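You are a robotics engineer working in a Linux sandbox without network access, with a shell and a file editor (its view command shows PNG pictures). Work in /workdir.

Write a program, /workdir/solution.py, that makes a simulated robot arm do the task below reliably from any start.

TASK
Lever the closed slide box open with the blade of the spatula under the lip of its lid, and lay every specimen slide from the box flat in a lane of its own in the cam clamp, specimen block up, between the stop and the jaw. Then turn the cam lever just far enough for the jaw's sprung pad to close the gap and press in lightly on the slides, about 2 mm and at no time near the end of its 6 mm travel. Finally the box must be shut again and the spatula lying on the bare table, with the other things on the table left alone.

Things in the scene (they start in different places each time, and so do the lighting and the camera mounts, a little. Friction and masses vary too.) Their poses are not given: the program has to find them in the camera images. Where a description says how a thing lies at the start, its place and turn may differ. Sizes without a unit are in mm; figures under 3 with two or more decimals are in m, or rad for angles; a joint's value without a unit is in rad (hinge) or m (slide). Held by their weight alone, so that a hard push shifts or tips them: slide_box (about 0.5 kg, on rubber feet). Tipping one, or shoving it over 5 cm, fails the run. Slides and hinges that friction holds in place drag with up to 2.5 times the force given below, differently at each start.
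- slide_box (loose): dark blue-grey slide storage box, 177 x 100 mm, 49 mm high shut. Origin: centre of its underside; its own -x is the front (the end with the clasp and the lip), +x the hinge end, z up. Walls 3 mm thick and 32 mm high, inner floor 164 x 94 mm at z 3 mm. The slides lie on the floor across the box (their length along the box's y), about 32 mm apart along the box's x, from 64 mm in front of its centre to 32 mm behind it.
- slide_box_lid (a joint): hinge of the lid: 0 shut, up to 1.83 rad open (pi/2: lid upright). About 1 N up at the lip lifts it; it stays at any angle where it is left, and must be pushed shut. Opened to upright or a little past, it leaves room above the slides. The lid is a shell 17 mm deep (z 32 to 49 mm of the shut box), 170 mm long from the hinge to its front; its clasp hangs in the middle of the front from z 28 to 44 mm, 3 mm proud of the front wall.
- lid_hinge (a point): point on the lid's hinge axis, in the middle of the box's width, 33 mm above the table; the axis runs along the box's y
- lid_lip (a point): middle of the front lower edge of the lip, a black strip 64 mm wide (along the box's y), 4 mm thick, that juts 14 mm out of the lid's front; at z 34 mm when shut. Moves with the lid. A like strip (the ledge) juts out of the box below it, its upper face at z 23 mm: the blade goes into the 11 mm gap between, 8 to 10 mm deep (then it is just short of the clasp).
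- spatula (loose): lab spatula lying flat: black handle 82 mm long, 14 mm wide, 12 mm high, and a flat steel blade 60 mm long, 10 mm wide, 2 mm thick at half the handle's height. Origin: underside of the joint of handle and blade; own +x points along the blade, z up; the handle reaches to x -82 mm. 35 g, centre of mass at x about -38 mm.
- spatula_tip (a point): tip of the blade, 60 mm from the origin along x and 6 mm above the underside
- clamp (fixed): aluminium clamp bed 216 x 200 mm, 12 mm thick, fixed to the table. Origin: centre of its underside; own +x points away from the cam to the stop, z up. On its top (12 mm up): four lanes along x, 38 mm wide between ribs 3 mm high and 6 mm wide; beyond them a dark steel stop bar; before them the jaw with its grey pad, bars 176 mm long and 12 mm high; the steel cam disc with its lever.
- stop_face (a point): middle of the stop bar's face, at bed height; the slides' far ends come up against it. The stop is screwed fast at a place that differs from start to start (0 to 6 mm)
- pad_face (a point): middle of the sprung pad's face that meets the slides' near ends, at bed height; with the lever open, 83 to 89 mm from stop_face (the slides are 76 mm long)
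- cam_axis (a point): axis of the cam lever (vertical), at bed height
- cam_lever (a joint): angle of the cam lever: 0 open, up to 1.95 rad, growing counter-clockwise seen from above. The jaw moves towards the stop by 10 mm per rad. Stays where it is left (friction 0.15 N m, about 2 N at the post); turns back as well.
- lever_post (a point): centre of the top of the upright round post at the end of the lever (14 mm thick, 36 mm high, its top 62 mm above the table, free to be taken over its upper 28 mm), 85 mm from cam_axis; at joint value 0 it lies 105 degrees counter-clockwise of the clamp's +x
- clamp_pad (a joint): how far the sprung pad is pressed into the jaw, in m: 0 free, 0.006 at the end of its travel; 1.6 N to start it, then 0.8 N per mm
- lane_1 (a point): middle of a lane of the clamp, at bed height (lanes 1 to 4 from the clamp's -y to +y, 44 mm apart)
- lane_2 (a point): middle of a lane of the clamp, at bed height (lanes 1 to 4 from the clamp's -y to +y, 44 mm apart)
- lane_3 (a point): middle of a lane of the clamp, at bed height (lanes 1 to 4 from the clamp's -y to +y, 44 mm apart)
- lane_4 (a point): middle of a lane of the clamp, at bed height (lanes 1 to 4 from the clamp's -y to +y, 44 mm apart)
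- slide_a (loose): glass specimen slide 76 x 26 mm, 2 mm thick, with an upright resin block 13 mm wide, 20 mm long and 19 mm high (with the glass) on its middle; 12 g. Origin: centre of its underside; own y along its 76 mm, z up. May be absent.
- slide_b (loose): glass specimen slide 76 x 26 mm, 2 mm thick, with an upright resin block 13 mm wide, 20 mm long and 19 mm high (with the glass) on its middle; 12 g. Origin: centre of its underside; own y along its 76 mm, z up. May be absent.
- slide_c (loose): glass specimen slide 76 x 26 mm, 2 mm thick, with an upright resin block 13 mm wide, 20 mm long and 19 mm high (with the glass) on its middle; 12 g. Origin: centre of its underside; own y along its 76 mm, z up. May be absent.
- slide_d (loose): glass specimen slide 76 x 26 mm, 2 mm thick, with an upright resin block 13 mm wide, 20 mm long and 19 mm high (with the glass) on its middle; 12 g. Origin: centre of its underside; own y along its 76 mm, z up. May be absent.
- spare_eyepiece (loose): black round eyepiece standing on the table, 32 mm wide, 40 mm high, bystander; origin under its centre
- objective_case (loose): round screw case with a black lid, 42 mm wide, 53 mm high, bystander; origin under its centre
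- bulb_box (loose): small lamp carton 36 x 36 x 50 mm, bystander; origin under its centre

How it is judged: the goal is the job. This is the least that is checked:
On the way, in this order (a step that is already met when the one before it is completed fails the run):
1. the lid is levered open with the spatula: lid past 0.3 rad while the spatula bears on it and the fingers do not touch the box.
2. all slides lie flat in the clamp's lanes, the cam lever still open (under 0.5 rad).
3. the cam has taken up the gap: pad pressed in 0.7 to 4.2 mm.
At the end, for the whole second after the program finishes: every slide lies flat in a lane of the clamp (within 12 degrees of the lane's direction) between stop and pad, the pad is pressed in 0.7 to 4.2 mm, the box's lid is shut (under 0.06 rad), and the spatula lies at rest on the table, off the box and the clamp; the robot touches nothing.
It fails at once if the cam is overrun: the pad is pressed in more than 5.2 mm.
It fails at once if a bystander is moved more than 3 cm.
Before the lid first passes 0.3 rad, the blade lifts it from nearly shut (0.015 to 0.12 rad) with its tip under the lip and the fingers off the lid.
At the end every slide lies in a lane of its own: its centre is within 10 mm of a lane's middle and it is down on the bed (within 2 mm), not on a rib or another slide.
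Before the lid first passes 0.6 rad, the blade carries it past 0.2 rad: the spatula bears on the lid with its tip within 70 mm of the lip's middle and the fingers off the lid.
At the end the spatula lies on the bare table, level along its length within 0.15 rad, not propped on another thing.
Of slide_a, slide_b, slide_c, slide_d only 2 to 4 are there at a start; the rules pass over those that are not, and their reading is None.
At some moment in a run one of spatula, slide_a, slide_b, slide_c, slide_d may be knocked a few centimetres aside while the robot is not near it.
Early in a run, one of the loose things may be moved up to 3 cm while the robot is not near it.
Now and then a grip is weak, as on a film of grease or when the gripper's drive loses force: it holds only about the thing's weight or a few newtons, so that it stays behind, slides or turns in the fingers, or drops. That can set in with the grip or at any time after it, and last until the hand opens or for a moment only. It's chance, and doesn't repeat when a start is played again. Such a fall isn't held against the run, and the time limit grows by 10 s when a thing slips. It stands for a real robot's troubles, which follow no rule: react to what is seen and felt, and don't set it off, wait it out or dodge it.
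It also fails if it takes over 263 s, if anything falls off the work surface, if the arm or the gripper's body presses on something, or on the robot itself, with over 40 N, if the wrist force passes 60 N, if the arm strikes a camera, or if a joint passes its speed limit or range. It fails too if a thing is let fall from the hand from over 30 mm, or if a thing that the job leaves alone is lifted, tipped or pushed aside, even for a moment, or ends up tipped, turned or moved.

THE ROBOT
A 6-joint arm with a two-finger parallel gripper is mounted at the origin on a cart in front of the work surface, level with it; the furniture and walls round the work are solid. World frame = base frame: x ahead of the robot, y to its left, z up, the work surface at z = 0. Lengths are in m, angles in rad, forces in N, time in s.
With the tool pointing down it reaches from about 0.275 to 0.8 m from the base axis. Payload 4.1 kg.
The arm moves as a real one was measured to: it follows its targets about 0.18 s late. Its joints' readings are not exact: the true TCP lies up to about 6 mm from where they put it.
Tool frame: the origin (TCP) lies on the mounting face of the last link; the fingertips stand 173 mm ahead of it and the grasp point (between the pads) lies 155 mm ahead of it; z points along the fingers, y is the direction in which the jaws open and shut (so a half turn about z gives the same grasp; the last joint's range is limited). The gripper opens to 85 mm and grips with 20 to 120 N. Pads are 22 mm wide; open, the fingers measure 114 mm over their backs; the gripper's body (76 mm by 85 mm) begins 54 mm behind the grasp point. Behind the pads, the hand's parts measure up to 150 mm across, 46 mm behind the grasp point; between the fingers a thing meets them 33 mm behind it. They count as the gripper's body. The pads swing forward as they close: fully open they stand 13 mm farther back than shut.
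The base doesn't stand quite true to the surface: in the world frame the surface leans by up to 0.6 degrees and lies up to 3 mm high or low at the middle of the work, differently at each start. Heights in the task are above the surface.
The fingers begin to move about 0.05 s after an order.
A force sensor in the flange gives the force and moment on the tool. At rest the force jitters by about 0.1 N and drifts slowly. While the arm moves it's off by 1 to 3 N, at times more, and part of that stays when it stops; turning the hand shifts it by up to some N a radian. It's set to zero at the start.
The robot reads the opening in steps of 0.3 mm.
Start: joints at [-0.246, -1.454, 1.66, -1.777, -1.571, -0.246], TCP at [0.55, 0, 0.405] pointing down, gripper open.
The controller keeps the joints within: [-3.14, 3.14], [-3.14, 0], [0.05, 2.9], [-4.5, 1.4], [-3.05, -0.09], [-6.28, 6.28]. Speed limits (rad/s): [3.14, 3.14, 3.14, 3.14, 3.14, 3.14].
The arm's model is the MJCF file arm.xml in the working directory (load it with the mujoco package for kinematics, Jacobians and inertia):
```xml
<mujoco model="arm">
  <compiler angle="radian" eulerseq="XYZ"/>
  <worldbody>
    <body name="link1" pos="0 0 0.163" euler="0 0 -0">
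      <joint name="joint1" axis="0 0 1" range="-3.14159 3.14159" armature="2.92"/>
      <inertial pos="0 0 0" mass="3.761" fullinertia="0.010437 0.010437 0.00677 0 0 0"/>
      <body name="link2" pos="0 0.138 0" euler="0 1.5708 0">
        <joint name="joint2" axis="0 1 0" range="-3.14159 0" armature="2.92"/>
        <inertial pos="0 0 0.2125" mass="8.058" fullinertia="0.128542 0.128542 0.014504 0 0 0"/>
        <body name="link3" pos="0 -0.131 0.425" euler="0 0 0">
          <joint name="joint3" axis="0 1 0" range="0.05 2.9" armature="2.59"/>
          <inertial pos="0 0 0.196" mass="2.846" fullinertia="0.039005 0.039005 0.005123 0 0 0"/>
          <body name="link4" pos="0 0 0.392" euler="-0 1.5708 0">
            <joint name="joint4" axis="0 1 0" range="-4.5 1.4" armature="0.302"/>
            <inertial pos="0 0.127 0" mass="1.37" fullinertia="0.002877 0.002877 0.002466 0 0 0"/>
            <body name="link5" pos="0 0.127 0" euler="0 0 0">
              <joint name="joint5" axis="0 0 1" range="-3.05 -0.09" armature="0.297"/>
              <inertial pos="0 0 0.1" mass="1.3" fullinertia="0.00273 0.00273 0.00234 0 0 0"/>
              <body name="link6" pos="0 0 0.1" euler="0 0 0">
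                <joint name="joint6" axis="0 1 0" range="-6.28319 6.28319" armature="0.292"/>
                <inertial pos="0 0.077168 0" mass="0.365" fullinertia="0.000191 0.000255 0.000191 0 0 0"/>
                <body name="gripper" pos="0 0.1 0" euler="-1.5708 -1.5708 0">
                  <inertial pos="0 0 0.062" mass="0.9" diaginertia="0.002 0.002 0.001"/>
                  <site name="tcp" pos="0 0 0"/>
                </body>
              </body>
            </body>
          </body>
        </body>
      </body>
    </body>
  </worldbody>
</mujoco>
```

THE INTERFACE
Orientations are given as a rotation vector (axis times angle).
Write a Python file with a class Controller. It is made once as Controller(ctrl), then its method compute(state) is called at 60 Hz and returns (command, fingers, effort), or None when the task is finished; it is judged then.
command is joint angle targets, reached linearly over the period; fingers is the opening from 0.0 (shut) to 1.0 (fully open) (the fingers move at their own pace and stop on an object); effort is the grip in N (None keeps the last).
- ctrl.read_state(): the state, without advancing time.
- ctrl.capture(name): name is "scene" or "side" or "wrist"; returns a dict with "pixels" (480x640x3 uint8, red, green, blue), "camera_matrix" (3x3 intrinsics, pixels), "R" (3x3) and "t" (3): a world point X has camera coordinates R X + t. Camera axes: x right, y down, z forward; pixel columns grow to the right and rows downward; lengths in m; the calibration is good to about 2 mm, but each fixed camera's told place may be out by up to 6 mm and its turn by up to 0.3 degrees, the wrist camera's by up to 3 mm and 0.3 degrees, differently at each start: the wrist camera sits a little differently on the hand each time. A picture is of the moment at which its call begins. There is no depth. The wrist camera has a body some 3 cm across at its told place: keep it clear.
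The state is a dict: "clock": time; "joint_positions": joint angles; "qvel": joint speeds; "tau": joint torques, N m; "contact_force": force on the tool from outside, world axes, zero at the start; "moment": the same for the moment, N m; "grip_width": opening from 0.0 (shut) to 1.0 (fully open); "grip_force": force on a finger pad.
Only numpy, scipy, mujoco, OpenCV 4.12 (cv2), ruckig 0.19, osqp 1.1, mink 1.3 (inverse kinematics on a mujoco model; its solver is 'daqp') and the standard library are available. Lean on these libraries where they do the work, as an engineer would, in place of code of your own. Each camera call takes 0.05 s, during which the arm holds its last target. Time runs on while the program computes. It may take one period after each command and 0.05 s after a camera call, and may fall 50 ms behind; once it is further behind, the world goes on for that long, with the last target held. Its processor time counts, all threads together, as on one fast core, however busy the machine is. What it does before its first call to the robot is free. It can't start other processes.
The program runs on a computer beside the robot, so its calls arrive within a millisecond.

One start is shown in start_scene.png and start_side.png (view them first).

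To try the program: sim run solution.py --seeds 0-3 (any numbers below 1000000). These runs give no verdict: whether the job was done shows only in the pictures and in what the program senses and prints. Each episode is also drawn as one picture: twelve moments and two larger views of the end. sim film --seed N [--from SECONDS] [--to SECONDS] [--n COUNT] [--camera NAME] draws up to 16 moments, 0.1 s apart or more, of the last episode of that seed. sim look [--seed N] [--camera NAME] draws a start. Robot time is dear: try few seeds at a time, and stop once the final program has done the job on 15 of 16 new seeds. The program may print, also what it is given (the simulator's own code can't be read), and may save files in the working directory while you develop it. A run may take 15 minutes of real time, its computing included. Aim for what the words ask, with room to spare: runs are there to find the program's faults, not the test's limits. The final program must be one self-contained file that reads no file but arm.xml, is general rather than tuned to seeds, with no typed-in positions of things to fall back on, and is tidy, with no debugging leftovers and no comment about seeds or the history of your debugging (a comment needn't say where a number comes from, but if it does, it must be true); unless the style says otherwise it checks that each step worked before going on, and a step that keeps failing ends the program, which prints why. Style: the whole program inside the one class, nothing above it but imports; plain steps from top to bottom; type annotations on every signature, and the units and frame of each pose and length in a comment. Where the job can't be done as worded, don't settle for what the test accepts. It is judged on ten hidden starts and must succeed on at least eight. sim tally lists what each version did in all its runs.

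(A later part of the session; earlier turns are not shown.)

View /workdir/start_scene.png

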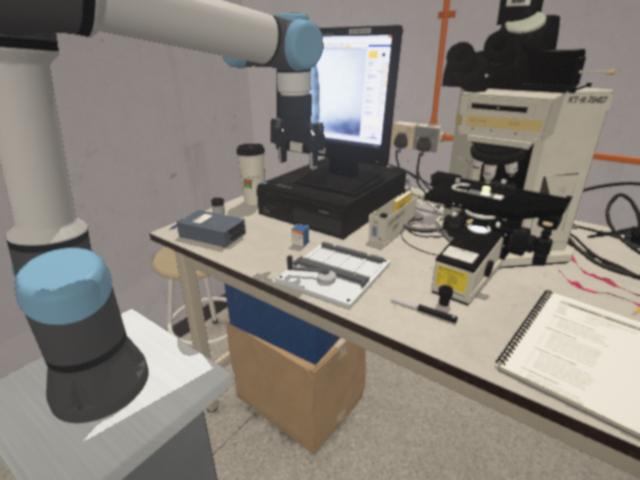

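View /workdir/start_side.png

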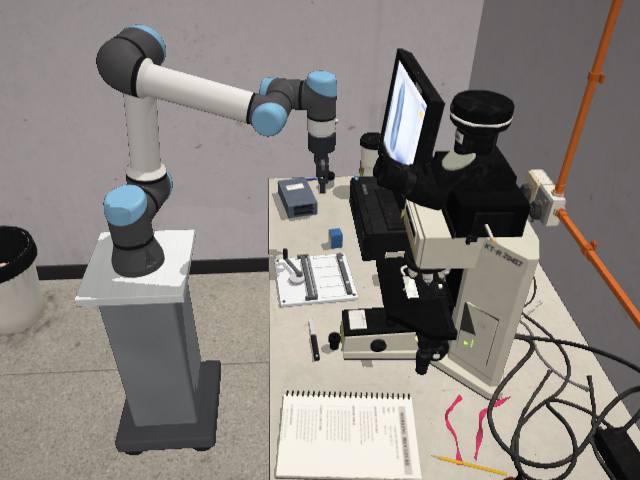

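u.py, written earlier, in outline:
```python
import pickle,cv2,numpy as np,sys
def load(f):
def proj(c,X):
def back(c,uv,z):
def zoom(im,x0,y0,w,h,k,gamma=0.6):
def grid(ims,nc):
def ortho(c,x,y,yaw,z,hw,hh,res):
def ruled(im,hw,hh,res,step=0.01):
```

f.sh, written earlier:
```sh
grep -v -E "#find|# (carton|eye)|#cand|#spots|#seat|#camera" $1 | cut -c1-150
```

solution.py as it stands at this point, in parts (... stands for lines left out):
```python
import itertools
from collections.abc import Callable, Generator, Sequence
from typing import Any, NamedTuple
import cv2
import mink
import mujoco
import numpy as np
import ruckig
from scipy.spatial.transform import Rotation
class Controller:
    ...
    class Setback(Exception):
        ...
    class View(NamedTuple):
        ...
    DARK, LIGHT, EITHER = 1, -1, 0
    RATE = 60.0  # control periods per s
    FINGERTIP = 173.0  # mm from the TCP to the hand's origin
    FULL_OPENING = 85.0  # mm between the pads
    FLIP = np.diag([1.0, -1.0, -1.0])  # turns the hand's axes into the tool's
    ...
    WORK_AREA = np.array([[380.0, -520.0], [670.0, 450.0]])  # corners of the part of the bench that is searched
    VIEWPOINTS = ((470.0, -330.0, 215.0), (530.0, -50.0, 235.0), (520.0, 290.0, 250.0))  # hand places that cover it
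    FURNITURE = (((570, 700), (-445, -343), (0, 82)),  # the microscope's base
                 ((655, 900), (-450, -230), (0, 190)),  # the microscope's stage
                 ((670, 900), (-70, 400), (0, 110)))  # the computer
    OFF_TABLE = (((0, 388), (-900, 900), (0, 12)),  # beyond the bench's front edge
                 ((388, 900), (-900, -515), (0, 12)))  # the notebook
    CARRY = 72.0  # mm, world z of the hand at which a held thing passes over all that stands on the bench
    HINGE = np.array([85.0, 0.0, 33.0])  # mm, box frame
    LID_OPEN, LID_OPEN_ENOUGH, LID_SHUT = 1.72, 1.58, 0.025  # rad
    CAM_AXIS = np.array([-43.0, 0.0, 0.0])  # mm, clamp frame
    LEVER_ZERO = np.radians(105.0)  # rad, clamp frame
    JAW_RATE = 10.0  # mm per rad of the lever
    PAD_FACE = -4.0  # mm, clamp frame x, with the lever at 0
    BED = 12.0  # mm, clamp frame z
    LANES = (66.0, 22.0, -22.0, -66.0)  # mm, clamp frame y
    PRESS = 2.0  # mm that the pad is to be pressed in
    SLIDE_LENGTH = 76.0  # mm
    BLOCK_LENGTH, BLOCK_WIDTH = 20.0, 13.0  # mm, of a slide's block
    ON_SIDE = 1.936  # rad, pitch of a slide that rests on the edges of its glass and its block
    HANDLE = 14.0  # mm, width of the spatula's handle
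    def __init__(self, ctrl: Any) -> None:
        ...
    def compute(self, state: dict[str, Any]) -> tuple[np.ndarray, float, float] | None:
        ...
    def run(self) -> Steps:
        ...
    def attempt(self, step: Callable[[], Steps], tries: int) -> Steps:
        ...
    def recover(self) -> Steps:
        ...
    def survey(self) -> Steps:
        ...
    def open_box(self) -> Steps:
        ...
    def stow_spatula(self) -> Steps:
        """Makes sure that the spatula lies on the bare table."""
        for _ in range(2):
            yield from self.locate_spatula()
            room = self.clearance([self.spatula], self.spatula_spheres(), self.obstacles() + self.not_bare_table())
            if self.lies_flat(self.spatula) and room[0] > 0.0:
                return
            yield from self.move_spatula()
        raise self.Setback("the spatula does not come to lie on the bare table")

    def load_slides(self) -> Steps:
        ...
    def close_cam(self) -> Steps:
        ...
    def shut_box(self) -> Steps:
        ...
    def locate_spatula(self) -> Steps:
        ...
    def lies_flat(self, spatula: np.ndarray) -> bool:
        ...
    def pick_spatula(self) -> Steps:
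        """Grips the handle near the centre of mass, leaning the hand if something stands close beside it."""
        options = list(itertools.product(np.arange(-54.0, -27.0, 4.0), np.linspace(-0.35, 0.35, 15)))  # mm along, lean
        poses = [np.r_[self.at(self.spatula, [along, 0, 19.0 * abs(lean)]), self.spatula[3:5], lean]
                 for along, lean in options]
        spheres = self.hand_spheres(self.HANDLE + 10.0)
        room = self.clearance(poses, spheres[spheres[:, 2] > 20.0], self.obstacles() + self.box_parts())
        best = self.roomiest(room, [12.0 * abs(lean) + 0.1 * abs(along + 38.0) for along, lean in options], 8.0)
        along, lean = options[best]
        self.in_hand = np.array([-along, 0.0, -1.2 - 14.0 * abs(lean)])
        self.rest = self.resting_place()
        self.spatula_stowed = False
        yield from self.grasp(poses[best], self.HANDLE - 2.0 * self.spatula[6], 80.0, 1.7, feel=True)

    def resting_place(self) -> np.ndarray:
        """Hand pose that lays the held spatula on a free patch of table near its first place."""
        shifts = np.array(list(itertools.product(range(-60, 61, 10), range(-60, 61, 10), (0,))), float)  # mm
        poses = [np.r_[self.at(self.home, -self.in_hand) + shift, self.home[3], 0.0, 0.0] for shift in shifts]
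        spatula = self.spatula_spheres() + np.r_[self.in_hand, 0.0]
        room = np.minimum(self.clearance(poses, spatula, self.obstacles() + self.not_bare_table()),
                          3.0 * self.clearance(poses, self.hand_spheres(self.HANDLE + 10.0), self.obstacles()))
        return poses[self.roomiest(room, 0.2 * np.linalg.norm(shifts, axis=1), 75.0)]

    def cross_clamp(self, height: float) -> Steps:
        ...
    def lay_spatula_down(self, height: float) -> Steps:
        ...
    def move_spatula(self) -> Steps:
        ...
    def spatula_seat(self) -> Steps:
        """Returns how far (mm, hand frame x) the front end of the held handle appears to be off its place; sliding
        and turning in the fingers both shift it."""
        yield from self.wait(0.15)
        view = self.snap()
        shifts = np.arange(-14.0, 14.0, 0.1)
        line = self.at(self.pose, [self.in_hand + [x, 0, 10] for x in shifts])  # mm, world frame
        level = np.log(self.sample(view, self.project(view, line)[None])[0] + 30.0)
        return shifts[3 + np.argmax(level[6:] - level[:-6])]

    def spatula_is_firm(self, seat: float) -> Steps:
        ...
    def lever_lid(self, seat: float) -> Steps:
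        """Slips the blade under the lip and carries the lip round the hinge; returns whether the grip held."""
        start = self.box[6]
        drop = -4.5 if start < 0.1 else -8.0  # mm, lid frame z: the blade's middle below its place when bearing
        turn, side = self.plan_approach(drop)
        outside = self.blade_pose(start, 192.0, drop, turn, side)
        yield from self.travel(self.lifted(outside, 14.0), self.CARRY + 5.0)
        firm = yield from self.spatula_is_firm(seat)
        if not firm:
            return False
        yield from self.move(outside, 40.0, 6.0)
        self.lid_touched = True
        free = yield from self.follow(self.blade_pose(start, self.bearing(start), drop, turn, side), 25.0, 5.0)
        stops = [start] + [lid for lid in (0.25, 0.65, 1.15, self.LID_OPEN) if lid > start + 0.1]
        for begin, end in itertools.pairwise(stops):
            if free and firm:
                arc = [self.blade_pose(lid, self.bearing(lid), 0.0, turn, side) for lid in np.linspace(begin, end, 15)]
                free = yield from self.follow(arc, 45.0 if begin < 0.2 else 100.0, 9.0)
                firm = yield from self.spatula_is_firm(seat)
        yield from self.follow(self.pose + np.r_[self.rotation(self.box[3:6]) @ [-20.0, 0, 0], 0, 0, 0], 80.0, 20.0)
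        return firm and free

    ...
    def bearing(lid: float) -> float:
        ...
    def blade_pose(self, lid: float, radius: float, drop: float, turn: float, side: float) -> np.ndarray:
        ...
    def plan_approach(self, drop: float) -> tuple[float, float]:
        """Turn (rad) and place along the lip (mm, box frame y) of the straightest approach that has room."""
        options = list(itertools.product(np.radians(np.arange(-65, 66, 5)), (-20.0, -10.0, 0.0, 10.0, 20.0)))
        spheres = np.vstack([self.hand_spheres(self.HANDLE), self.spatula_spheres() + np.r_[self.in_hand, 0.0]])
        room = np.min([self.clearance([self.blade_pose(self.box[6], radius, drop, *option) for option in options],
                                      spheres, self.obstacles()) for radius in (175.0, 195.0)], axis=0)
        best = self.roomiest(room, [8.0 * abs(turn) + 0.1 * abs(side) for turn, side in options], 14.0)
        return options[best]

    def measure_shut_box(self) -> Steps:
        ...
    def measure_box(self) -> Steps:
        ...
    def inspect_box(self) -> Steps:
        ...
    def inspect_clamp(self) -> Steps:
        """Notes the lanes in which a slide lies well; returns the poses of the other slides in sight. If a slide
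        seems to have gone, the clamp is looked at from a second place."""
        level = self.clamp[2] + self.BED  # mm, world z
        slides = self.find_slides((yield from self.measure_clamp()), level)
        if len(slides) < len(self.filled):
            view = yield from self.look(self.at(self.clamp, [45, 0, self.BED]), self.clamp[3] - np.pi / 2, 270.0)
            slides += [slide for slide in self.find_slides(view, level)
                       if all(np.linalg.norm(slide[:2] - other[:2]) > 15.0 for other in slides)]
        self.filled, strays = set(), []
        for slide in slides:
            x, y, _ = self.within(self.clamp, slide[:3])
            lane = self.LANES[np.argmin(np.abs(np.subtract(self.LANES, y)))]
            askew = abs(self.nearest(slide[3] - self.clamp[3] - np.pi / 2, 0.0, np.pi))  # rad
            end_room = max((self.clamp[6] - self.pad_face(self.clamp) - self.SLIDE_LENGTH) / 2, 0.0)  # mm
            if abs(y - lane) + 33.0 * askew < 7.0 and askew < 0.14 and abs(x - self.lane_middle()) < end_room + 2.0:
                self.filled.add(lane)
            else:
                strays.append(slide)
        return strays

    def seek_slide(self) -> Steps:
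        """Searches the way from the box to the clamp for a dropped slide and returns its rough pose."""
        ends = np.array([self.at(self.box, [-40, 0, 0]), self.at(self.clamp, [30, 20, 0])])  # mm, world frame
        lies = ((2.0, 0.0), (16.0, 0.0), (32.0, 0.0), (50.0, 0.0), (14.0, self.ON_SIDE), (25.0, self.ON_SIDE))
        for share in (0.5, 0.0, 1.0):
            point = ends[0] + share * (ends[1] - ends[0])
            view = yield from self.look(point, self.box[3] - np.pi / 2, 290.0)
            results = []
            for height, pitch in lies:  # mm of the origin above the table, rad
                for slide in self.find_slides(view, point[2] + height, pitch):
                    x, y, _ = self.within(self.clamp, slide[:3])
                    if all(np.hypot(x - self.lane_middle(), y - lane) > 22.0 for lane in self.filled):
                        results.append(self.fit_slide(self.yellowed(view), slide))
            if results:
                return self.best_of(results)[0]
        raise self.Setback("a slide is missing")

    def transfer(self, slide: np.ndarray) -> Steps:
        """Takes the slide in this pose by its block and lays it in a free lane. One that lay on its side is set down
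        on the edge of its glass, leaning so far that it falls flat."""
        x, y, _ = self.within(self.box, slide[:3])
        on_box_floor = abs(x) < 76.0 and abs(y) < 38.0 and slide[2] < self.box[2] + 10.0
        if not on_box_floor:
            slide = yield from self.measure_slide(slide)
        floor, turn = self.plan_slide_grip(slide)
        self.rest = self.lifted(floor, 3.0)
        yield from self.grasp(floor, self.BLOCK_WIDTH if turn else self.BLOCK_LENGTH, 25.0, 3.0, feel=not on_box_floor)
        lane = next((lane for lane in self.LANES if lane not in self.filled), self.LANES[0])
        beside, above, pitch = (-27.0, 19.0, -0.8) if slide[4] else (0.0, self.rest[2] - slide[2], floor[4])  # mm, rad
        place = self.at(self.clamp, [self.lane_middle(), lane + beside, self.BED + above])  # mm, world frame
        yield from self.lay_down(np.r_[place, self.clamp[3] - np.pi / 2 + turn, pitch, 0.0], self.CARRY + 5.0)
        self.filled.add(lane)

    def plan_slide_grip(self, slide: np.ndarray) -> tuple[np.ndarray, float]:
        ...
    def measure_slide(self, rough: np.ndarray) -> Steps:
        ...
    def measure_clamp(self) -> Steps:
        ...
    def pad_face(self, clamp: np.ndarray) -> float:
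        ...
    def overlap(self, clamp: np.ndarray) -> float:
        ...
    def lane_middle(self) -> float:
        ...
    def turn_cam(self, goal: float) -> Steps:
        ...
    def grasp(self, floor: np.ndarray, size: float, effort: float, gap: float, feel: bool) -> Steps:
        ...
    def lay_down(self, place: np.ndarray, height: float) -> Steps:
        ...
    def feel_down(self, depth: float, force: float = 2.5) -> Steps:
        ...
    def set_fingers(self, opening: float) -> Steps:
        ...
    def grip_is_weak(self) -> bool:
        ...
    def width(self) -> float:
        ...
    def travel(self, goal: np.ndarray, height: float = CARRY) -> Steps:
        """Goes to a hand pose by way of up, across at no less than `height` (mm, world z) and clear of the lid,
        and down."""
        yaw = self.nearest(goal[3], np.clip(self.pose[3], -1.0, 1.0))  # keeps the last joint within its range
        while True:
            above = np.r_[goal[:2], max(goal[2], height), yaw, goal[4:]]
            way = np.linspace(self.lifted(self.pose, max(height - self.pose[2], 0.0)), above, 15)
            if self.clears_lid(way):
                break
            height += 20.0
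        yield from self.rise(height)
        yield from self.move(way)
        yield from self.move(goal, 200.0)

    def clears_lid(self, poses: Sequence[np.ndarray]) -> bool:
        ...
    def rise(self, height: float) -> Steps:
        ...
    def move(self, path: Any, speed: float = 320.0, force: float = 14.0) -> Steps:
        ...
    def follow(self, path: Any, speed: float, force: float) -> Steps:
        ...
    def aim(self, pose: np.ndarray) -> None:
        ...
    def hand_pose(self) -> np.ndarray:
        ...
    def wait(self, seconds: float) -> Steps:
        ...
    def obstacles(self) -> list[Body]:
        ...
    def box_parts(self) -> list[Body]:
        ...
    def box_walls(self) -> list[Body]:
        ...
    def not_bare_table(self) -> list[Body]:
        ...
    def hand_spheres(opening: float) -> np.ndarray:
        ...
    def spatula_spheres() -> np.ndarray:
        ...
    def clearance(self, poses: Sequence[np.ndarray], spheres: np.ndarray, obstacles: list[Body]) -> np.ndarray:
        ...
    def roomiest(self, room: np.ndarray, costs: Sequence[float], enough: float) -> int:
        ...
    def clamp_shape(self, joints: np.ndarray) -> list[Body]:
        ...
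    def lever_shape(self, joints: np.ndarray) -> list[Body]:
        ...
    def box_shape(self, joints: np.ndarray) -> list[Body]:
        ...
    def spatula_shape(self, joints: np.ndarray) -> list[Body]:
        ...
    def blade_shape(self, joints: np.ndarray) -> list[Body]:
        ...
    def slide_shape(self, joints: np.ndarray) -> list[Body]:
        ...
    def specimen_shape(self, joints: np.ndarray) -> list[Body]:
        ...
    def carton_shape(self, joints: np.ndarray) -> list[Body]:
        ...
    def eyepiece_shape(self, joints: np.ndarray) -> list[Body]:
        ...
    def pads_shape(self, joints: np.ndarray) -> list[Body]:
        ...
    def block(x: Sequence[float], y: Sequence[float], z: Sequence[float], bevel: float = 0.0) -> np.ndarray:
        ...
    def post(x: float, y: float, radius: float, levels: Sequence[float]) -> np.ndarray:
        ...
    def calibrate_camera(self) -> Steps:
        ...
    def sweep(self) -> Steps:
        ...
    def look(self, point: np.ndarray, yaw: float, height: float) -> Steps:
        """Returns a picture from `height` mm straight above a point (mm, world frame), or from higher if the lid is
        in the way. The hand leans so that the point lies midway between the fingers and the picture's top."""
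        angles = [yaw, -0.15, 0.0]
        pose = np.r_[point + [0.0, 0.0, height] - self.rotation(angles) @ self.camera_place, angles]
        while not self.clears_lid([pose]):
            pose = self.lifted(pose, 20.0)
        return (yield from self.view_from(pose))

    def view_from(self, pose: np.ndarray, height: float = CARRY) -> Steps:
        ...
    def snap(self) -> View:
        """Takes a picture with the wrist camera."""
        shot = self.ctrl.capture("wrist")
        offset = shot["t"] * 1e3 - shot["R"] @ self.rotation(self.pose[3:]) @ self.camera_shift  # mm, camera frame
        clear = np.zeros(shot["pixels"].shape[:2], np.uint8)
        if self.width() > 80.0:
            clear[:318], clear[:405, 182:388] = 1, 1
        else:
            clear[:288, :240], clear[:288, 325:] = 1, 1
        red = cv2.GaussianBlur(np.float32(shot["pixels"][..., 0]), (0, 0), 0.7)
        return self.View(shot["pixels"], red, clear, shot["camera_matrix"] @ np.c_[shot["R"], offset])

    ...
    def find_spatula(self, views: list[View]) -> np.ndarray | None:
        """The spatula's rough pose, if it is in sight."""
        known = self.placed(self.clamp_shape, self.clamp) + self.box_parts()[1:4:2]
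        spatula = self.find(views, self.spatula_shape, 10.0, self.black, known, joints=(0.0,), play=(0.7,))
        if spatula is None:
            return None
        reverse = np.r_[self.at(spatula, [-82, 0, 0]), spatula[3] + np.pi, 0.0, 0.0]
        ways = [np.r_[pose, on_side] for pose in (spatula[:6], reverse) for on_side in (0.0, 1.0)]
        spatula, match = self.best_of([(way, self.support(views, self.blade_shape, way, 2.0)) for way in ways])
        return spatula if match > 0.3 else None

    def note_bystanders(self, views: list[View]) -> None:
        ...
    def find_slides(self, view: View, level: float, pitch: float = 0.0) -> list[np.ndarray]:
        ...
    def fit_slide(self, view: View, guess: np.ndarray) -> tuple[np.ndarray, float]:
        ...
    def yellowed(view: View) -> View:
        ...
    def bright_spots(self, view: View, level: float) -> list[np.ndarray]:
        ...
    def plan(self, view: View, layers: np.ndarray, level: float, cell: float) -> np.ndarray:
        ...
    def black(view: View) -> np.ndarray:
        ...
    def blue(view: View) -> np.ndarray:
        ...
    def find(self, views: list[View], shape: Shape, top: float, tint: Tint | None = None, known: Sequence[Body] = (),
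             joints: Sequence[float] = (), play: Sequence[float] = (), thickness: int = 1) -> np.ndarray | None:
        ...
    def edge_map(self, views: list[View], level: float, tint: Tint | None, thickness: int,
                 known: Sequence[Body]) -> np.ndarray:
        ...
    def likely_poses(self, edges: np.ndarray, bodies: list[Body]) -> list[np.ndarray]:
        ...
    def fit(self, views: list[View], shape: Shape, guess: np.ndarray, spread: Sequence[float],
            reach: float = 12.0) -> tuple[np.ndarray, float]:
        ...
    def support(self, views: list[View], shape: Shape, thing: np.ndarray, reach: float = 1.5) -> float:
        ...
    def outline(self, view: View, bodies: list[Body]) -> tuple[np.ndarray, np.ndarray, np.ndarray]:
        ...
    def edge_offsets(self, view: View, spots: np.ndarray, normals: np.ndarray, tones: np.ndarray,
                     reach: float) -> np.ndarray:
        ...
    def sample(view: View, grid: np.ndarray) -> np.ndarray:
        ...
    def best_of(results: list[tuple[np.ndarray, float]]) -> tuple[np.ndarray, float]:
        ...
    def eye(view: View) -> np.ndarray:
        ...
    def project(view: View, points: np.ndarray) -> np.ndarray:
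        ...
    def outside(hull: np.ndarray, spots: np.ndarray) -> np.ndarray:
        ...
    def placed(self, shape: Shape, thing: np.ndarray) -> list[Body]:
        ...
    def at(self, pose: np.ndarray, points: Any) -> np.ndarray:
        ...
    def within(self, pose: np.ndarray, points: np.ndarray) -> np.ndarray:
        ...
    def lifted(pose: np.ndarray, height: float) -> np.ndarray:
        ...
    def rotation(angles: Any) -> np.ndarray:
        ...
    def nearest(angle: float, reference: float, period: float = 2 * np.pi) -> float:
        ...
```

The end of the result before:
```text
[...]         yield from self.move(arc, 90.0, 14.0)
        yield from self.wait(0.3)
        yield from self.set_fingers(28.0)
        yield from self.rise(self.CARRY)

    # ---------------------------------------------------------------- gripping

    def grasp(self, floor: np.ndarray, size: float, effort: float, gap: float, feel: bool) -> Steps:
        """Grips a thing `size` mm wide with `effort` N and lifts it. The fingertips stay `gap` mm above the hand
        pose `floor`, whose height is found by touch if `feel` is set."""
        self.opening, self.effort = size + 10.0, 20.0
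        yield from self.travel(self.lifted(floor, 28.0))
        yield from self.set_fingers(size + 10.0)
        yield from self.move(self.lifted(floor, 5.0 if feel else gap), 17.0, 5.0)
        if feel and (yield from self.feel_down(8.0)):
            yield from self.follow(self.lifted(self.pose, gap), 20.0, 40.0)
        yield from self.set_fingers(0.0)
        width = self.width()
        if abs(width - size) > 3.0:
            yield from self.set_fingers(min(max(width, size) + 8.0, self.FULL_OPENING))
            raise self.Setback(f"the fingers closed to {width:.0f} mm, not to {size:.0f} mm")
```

```bash
cd /workdir && cat > camtail.py <<'E'

Dev = Controller
class Controller(Dev):
    n = 0
    def inspect_clamp(self):
        r = yield from super().inspect_clamp()
        if self.n == 0 and self.clamp[8] > 1 and self.box[6] < .1 or self.n == 1:
            self.n += 1; lane = max(self.filled); self.filled.discard(lane); print('PRETEND')
            r = [np.r_[self.at(self.clamp, [self.lane_middle(), lane, 12]), self.clamp[3] + np.pi / 2, 0, 0]]
        return r
E
cat dbg.py devtail.py camtail.py > dev.py; sim run dev.py --seeds 10 > o.txt 2>&1; sh f.sh o.txt | grep -v "#ways"
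```

```text
seed 10: ran (144.69 s, 8.11 s of it while the program computed)
  peaks (forces smoothed over 0.04 s; joint_speed as a share of its limit): {'wrist_N': 8.88, 'joint_speed': 0.61}
  printed:
    key 35995
    #clamp [ 516.743 -119.842    2.361    0.029   -0.       0.005   82.971    0.136   -0.053] 0.9274978773713942 0.902450589667306 -9.608193042914124
    #spatula [ 489.478 -324.857   -0.422    1.851    0.001    0.       0.   ] 0.9554840757791833
    #pick -38.0 -0.1 10.474868244017898
    #touch 2.013736672898739
    #shut box [592.716 284.179   2.99    1.431  -0.011   0.004   0.   ] 0.9668457436892599
    #approach (np.float64(-0.4363323129985824), 0.0) 16.94714421606958
    #laid 3.5900626541683587
    #box [592.568 284.962   2.977   1.43   -0.01    0.005   1.712] 0.9315182076213163
    #in box [[1.0, -7.2, 3.0], [-33.3, 5.3, 3.3]]
    #slide [582.705 252.728   5.977   1.47    0.      0.   ] (0.0, np.float64(-5.551115123125783e-17)) 11.374251824735268
    #laid -0.8390057094179717
    #clamp [ 516.715 -119.718    2.345    0.029   -0.001    0.005   82.947    0.137   -0.055] 0.9337511072073418 0.9313717805579672 -9.57744150314457
    #on clamp 0.4 -0.8 0.003
    #in box [[1.1, -7.2, 3.0]]
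    #slide [599.902 285.035   5.977   1.423   0.      0.   ] (0.0, np.float64(0.37499999999999994)) 5.746977883434852
    #laid -0.918706397712775
    #clamp [ 516.787 -119.778    2.35     0.029   -0.002    0.004   82.938    0.137   -0.057] 0.9282665588991766 0.9233232073909535 -9.56885365846233
    #on clamp 0.4 -0.9 0.006
    #on clamp 0.6 -0.5 0.003
    #in box []
    #in box []
    #clamp [ 516.762 -119.803    2.407    0.029   -0.001    0.005   82.928    0.137   -0.053] 0.9294177227941015 0.931360111476135 -9.55723732375715
    #on clamp 0.5 -0.9 0.004
    #on clamp 0.7 -0.5 0.003
    #clamp [ 516.737 -119.66     2.417    0.029   -0.002    0.006   82.907    1.295    1.89 ] 0.9220646329584228 0.7421640076873623 2.046466948870602
    #on clamp -0.1 -0.9 0.003
    #on clamp -0.1 -0.5 0.0
    #box [592.547 284.737   3.072   1.43   -0.011   0.005  -0.003] 0.9693841258678009
    #spatula [ 468.806 -345.208   -0.412    1.851    0.006    0.       0.   ] 0.9550462214953779
    #clamp [ 516.739 -119.649    2.35     0.029   -0.001    0.005   82.924    1.296    1.944] 0.9213384863253109 0.8711416194710858 2.0362512874328615
    #on clamp -0.1 -0.9 0.003
    #on clamp -0.1 -0.6 0.0
    PRETEND
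    #clamp [ 516.737 -119.714    2.302    0.029   -0.003    0.006   82.921    0.085   -0.075] 0.9347182875857537 0.8955617601713123 -10.07327713774269
    #on clamp 5.0 -1.0 0.003
    #on clamp 4.9 -0.6 0.001
    PRETEND
    #stray [559.848 -53.094  13.326   1.6     0.      0.   ] 0.8360677942684641
    #slide [559.848 -53.094  13.326   1.6     0.      0.   ] (0.0, np.float64(-5.551115123125783e-17)) 5.796100401475655
    #touch 0.7624198507675963
    #laid -0.7917449232164984
    #clamp [ 516.72  -119.745    2.276    0.029   -0.002    0.005   82.959    0.086   -0.054] 0.933980628000376 0.9019874121262388 -10.102708738949744
    #on clamp 0.4 -0.3 0.016
    #on clamp 4.9 -0.7 0.004
    #clamp [ 516.764 -119.782    2.341    0.029   -0.001    0.004   82.97     0.086   -0.054] 0.9313613852605335 0.9044171341288916 -10.11456545160990
    #on clamp 0.4 -0.2 0.017
    #on clamp 4.9 -0.6 0.001
    #clamp [ 516.748 -119.631    2.378    0.029   -0.002    0.006   82.896    1.3      1.941] 0.9230490599935538 0.7821846951886341 2.103800982114535
    #on clamp -0.1 -0.4 0.016
    #on clamp -0.1 -0.6 0.003
    Done: 2 slides clamped, pad pressed in 1.9 mm, lid at 0.000 rad, spatula on the table
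seed 10 drawn, picture: /workdir/pics/film_52_10.png
1 run
```

```bash
cd /workdir && md5sum solution.py && sim run solution.py --seeds 100-107 2>&1 | cut -c1-170
```

```text
edb4ccc8a043af32eea3ceb7f685df62  solution.py
seed 100: ran (111.42 s, 6.03 s of it while the program computed)
  peaks (forces smoothed over 0.04 s; joint_speed as a share of its limit): {'wrist_N': 9.17, 'joint_speed': 0.6}
  printed:
    Done: 2 slides clamped, pad pressed in 1.7 mm, lid at 0.000 rad, spatula on the table
seed 101: ran (110.69 s, 6.83 s of it while the program computed)
  peaks (forces smoothed over 0.04 s; joint_speed as a share of its limit): {'wrist_N': 9.7, 'joint_speed': 0.6}
  printed:
    Done: 2 slides clamped, pad pressed in 1.9 mm, lid at 0.000 rad, spatula on the table
seed 102: ran (141.12 s, 7.17 s of it while the program computed)
  peaks (forces smoothed over 0.04 s; joint_speed as a share of its limit): {'wrist_N': 8.96, 'joint_speed': 0.6}
  printed:
    Done: 4 slides clamped, pad pressed in 2.0 mm, lid at 0.000 rad, spatula on the table
seed 103: ran (126.32 s, 6.33 s of it while the program computed)
  peaks (forces smoothed over 0.04 s; joint_speed as a share of its limit): {'wrist_N': 9.5, 'joint_speed': 0.61}
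  printed:
    Done: 3 slides clamped, pad pressed in 1.8 mm, lid at 0.000 rad, spatula on the table
seed 104: ran (111.54 s, 6.52 s of it while the program computed)
  peaks (forces smoothed over 0.04 s; joint_speed as a share of its limit): {'wrist_N': 9.63, 'joint_speed': 0.6}
  printed:
    Done: 2 slides clamped, pad pressed in 1.9 mm, lid at 0.000 rad, spatula on the table
seed 105: ran (123.07 s, 6.18 s of it while the program computed)
  peaks (forces smoothed over 0.04 s; joint_speed as a share of its limit): {'wrist_N': 11.5, 'joint_speed': 0.6}
  printed:
    Done: 3 slides clamped, pad pressed in 1.9 mm, lid at 0.000 rad, spatula on the table
seed 106: ran (135.41 s, 8.44 s of it while the program computed)
  peaks (forces smoothed over 0.04 s; joint_speed as a share of its limit): {'wrist_N': 9.38, 'joint_speed': 0.6}
  printed:
    21 s, open_box: it slipped out of the fingers
    64 s, load_slides: it slipped out of the fingers
    125 s, stow_spatula: there is no room for the hand
    128 s, stow_spatula: there is no room for the hand
    131 s, stow_spatula: there is no room for the hand
    134 s, stow_spatula: there is no room for the hand
    Gave up: stow_spatula: there is no room for the hand (4 tries)
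seed 107: ran (112.63 s, 6.32 s of it while the program computed)
  peaks (forces smoothed over 0.04 s; joint_speed as a share of its limit): {'wrist_N': 9.36, 'joint_speed': 0.59}
  printed:
    Done: 2 slides clamped, pad pressed in 2.0 mm, lid at 0.000 rad, spatula on the table
seed 100 drawn, picture: /workdir/pics/film_60_100.png
seed 101 drawn, picture: /workdir/pics/film_60_101.png
seed 102 drawn, picture: /workdir/pics/film_60_102.png
seed 103 drawn, picture: /workdir/pics/film_60_103.png
seed 104 drawn, picture: /workdir/pics/film_60_104.png
seed 105 drawn, picture: /workdir/pics/film_60_105.png
seed 106 drawn, picture: /workdir/pics/film_60_106.png
seed 107 drawn, picture: /workdir/pics/film_60_107.png
8 run
```

View /workdir/pics/film_60_106.png

```bash
cd /workdir && sim film --seed 106 --from 121 --to 135 --n 12 --camera wrist
```

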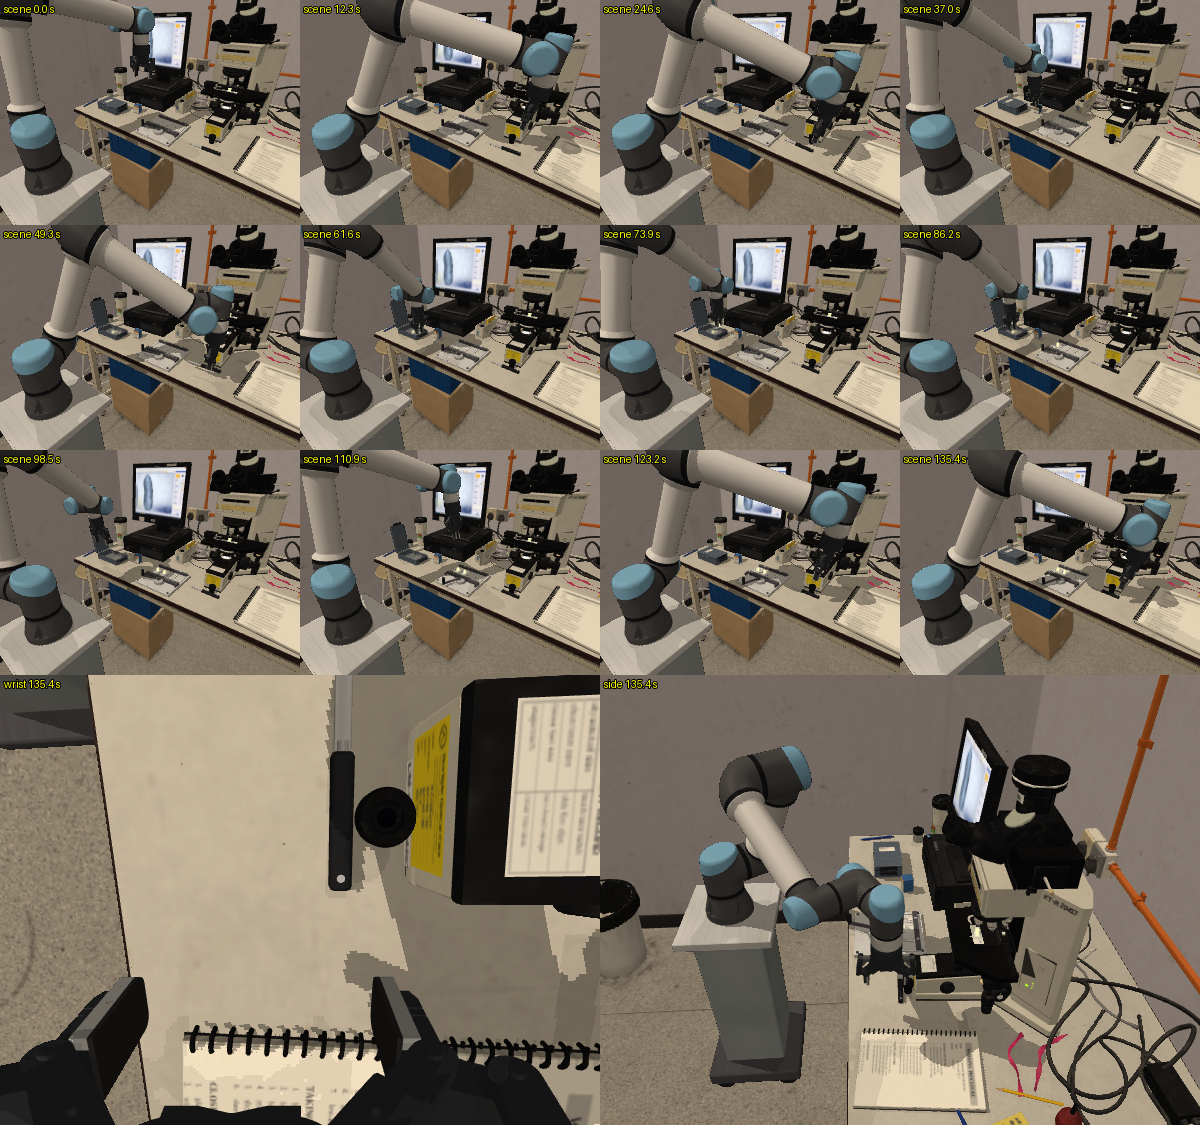

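```text
picture: /workdir/pics/part_2_106.png
```

```bash
cd /workdir && cat > ends.py <<'E'
from u import *
import glob
ims=[]
for f in sys.argv[1:]:
    im=cv2.imread(f)[675:]; a=im[:320,100:560]; b=cv2.resize(im[130:380,800:1040],None,fx=1.28,fy=1.28)
    ims.append(np.hstack([a,b[:320]])); cv2.putText(ims[-1],f.split('_')[-1][:-4],(5,20),0,.7,(255,0,255),2)
cv2.imwrite('a.png',grid(ims,2))
E
python ends.py pics/film_60_10[0-57].png
```

View /workdir/a.png

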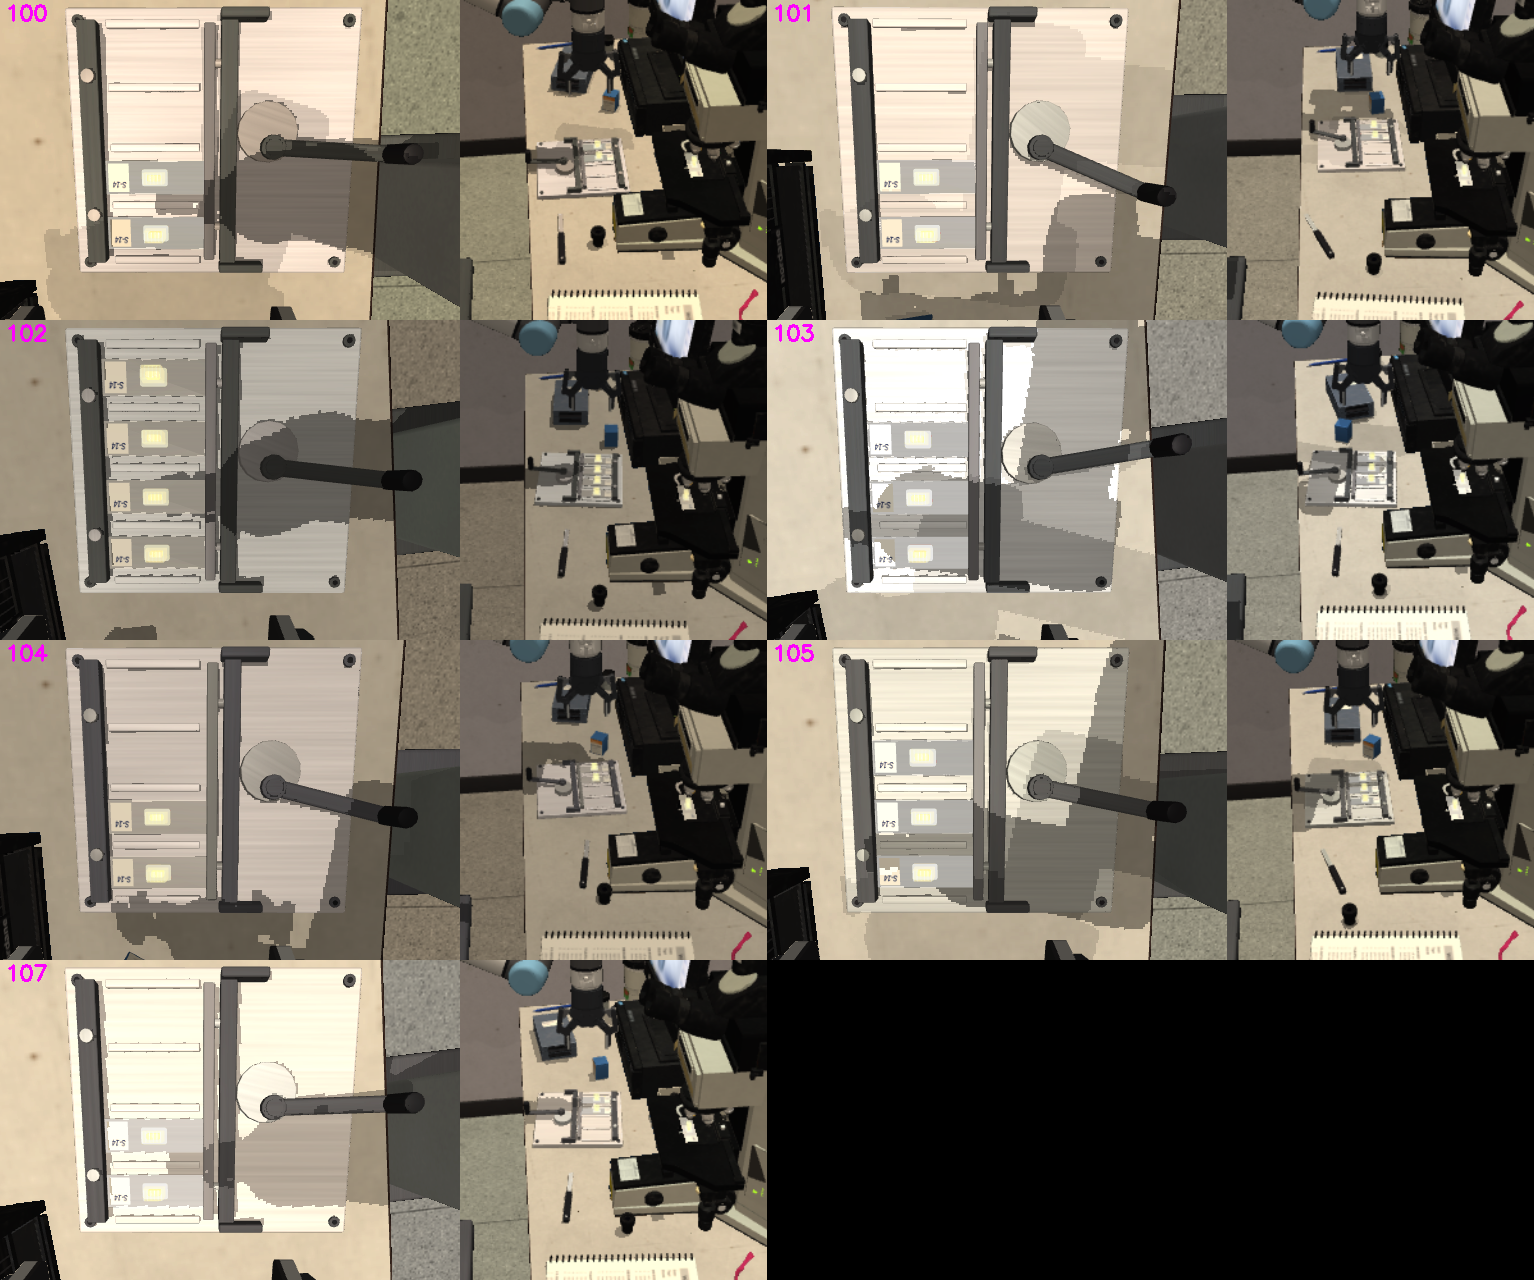

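```bash
cd /workdir && python - <<'E'
for f in ('solution.py','dbg.py'):
    s=open(f).read()
    def rep(a,b,n=1):
        global s
        assert s.count(a)==n,(s.count(a),a)
        s=s.replace(a,b)
    rep("self.spatula_spheres(), self.obstacles() + self.not_bare_table())\n            if","self.spatula_spheres(), self.not_bare_table())\n            if")
    rep('''"""Grips the handle near the centre of mass, leaning the hand if something stands close beside it."""''','''"""Grips the handle at the centre of mass, or farther along and leaning if something stands close beside it."""''')
    rep("np.arange(-54.0, -27.0, 4.0), np.linspace(-0.35, 0.35, 15)))  # mm along, lean","np.arange(-70.0, -13.0, 4.0), np.linspace(-0.35, 0.35, 15)))  # mm along, lean")
    rep("12.0 * abs(lean) + 0.1 * abs(along + 38.0) for","12.0 * abs(lean) + (along + 38.0) ** 2 / 120.0 for")
    rep("(along + 38.0) ** 2 / 120.0 for along, lean in options], 8.0)","(along + 38.0) ** 2 / 120 for along, lean in options], 8.0)")
    open(f,'w').write(s)
E
awk 'length>120{print FILENAME": "FNR": "length}' solution.py
(sed 's/(along + 38.0) \*\* 2 \/ 120/(along + self.want) ** 2/' dbg.py; cat devtail.py; cat <<'E'

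Dev = Controller
class Controller(Dev):
    def run(self):
        self.want = 70. if int(1e5 * abs(self.ctrl.capture('scene')['t'][0])) == 35532 else 14.
        self.target.update(np.array(self.state["joint_positions"])); self.pose = self.hand_pose()
        yield from self.attempt(self.survey, 3); yield from self.attempt(self.open_box, 3); yield from self.stow_spatula()
E
) > dev.py; sim run dev.py --seeds 3,18 2>&1 | grep -v -E "#find|# (carton|eye)|#ways|#camera|#clamp" | cut -c1-150
```

```text
seed 3: ran (52.64 s, 3.29 s of it while the program computed)
  peaks (forces smoothed over 0.04 s; joint_speed as a share of its limit): {'wrist_N': 8.0, 'joint_speed': 0.59}
  printed:
    key 35532
    #spatula [ 456.024 -392.851   -5.183    1.624    0.008    0.       0.   ] 0.9440930475761758
    #pick -70.0 0.0 39.400931882596375
    #touch 1.4602298966918523
    #seat -0.0 81
    #shut box [513.712 225.242  -1.06    1.624  -0.009  -0.007   0.   ] 0.9551210608538755
    #approach (np.float64(0.17453292519943295), 0.0) 16.90674111749763
    #seat -0.1 81
    #seat -0.0 81
    #seat -0.3 81
    #seat -0.4 85
    #seat -0.5 85
    #laid 2.2325048624033874
    #box [513.379 226.215  -1.114   1.625  -0.008  -0.009   1.717] 0.9356979408891533
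    #spatula [ 455.92  -372.94    -4.96     1.624    0.006    0.       0.   ] 0.9423773534670552
seed 18: ran (52.88 s, 3.36 s of it while the program computed)
  peaks (forces smoothed over 0.04 s; joint_speed as a share of its limit): {'wrist_N': 6.49, 'joint_speed': 0.6}
  printed:
    key 35041
    #spatula [ 450.309 -369.129   -0.207    1.643    0.009    0.       0.   ] 0.9488173480894811
    #pick -14.0 0.0 49.45175130548239
    #touch 2.0110951859770987
    #seat 0.9 81
    #shut box [564.092 300.294   3.432   1.41   -0.009  -0.005   0.   ] 0.9674427340497161
    #approach (np.float64(0.0), 0.0) 33.109252145648156
    #seat 0.1 81
    #seat 0.8 81
    #seat 0.6 81
    #seat 0.3 81
    #seat -0.0 81
    #laid 2.7494887793622524
    #box [564.082 301.068   3.522   1.412  -0.008  -0.007   1.714] 0.8418569692241764
    #spatula [ 460.498 -369.267    0.143    1.642    0.007    0.       0.   ] 0.9482554932779005
seed 3 drawn, picture: /workdir/pics/film_62_3.png
seed 18 drawn, picture: /workdir/pics/film_62_18.png
2 run
```

```bash
cd /workdir && python - <<'E'
s=open('solution.py').read()
def rep(a,b,n=1):
    global s
    assert s.count(a)==n,(s.count(a),a)
    s=s.replace(a,b)
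rep('''        arc = []
''','''        arc = []  # hand poses, world frame
''',2)
rep("drop, turn, side)\n        yield from self.travel(self.lifted(outside","drop, turn, side)  # hand pose, world frame, just short of the lip\n        yield from self.travel(self.lifted(outside")
rep("                 for along, lean in options]\n","                 for along, lean in options]  # of the hand, world frame\n")
rep("        spatula = self.spatula_spheres() + np.r_[self.in_hand, 0.0]\n","        spatula = self.spatula_spheres() + np.r_[self.in_hand, 0.0]  # mm, hand frame\n        # The spatula gets three times the hand's margin, since it may be knocked aside.\n")
rep("        shifts = np.arange(-14.0, 14.0, 0.1)\n","        shifts = np.arange(-14.0, 14.0, 0.1)  # mm, hand frame x\n")
rep("self.box_parts()[1:4:2]\n","self.box_parts()[1:4:2]  # the ledge and the lip are black too\n")
rep("        reverse = np.r_[self.at(spatula, [-82, 0, 0]), spatula[3] + np.pi, 0.0, 0.0]\n","        reverse = np.r_[self.at(spatula, [-82, 0, 0]), spatula[3] + np.pi, 0.0, 0.0]  # pose with the ends swapped\n")
rep("        if self.width() > 80.0:\n","        if self.width() > 80.0:  # the open fingers hide the lower corners; shut ones and their load hide the middle\n")
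rep("            x, y, _ = self.within(self.clamp, slide[:3])\n            lane","            x, y, _ = self.within(self.clamp, slide[:3])  # mm, clamp frame\n            lane")
rep("                    x, y, _ = self.within(self.clamp, slide[:3])\n","                    x, y, _ = self.within(self.clamp, slide[:3])  # mm, clamp frame\n")
rep("        x, y, _ = self.within(self.box, slide[:3])\n","        x, y, _ = self.within(self.box, slide[:3])  # mm, box frame\n")
rep("            above = np.r_[goal[:2], max(goal[2], height), yaw, goal[4:]]\n","            above = np.r_[goal[:2], max(goal[2], height), yaw, goal[4:]]  # hand pose, world frame\n")
rep("@ self.camera_place, angles]\n","@ self.camera_place, angles]  # of the hand\n")
rep('''"""Grips the handle at the centre of mass, or farther along and leaning if something stands close beside it."""''','''"""Grips the handle at the centre of mass, or off it and leaning if something stands close beside it."""''')
rep('''returns whether the grip held."""''','''returns whether it went freely and the
        spatula kept its `seat` (mm, hand frame x)."""''')
rep('''of the straightest approach that has room."""''','''of the straightest approach that has room, with
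        the blade at `drop` (mm, lid frame z)."""''')
open('solution.py','w').write(s)
import ast
t=ast.parse(s); print([type(n).__name__ for n in t.body])
for n in ast.walk(t):
    if isinstance(n,ast.Lambda): print('lambda',n.lineno)
    if isinstance(n,ast.FunctionDef):
        if n.returns is None or any(a.annotation is None for a in n.args.args if a.arg!='self'): print('ann',n.name)
        if s.count('self.'+n.name)==0: print('unused',n.name)
import re
for c in re.findall(r'\b[A-Z][A-Z_]{2,}\b',s):
    if s.count(c)==1: print('once',c)
E
awk 'length>120{print FILENAME": "FNR": "length}' solution.py; grep -n -i -E "seed|debug" solution.py; wc -l solution.py
```

```text
['Import', 'ImportFrom', 'ImportFrom', 'Import', 'Import', 'Import', 'Import', 'Import', 'ImportFrom', 'ClassDef']
unused __init__
unused compute
once TCP
once WARP_INVERSE_MAP
once INTER_LINEAR
once BORDER_CONSTANT
once INTER_CUBIC
once BORDER_REPLICATE
solution.py: 867: 122
1136 solution.py
```

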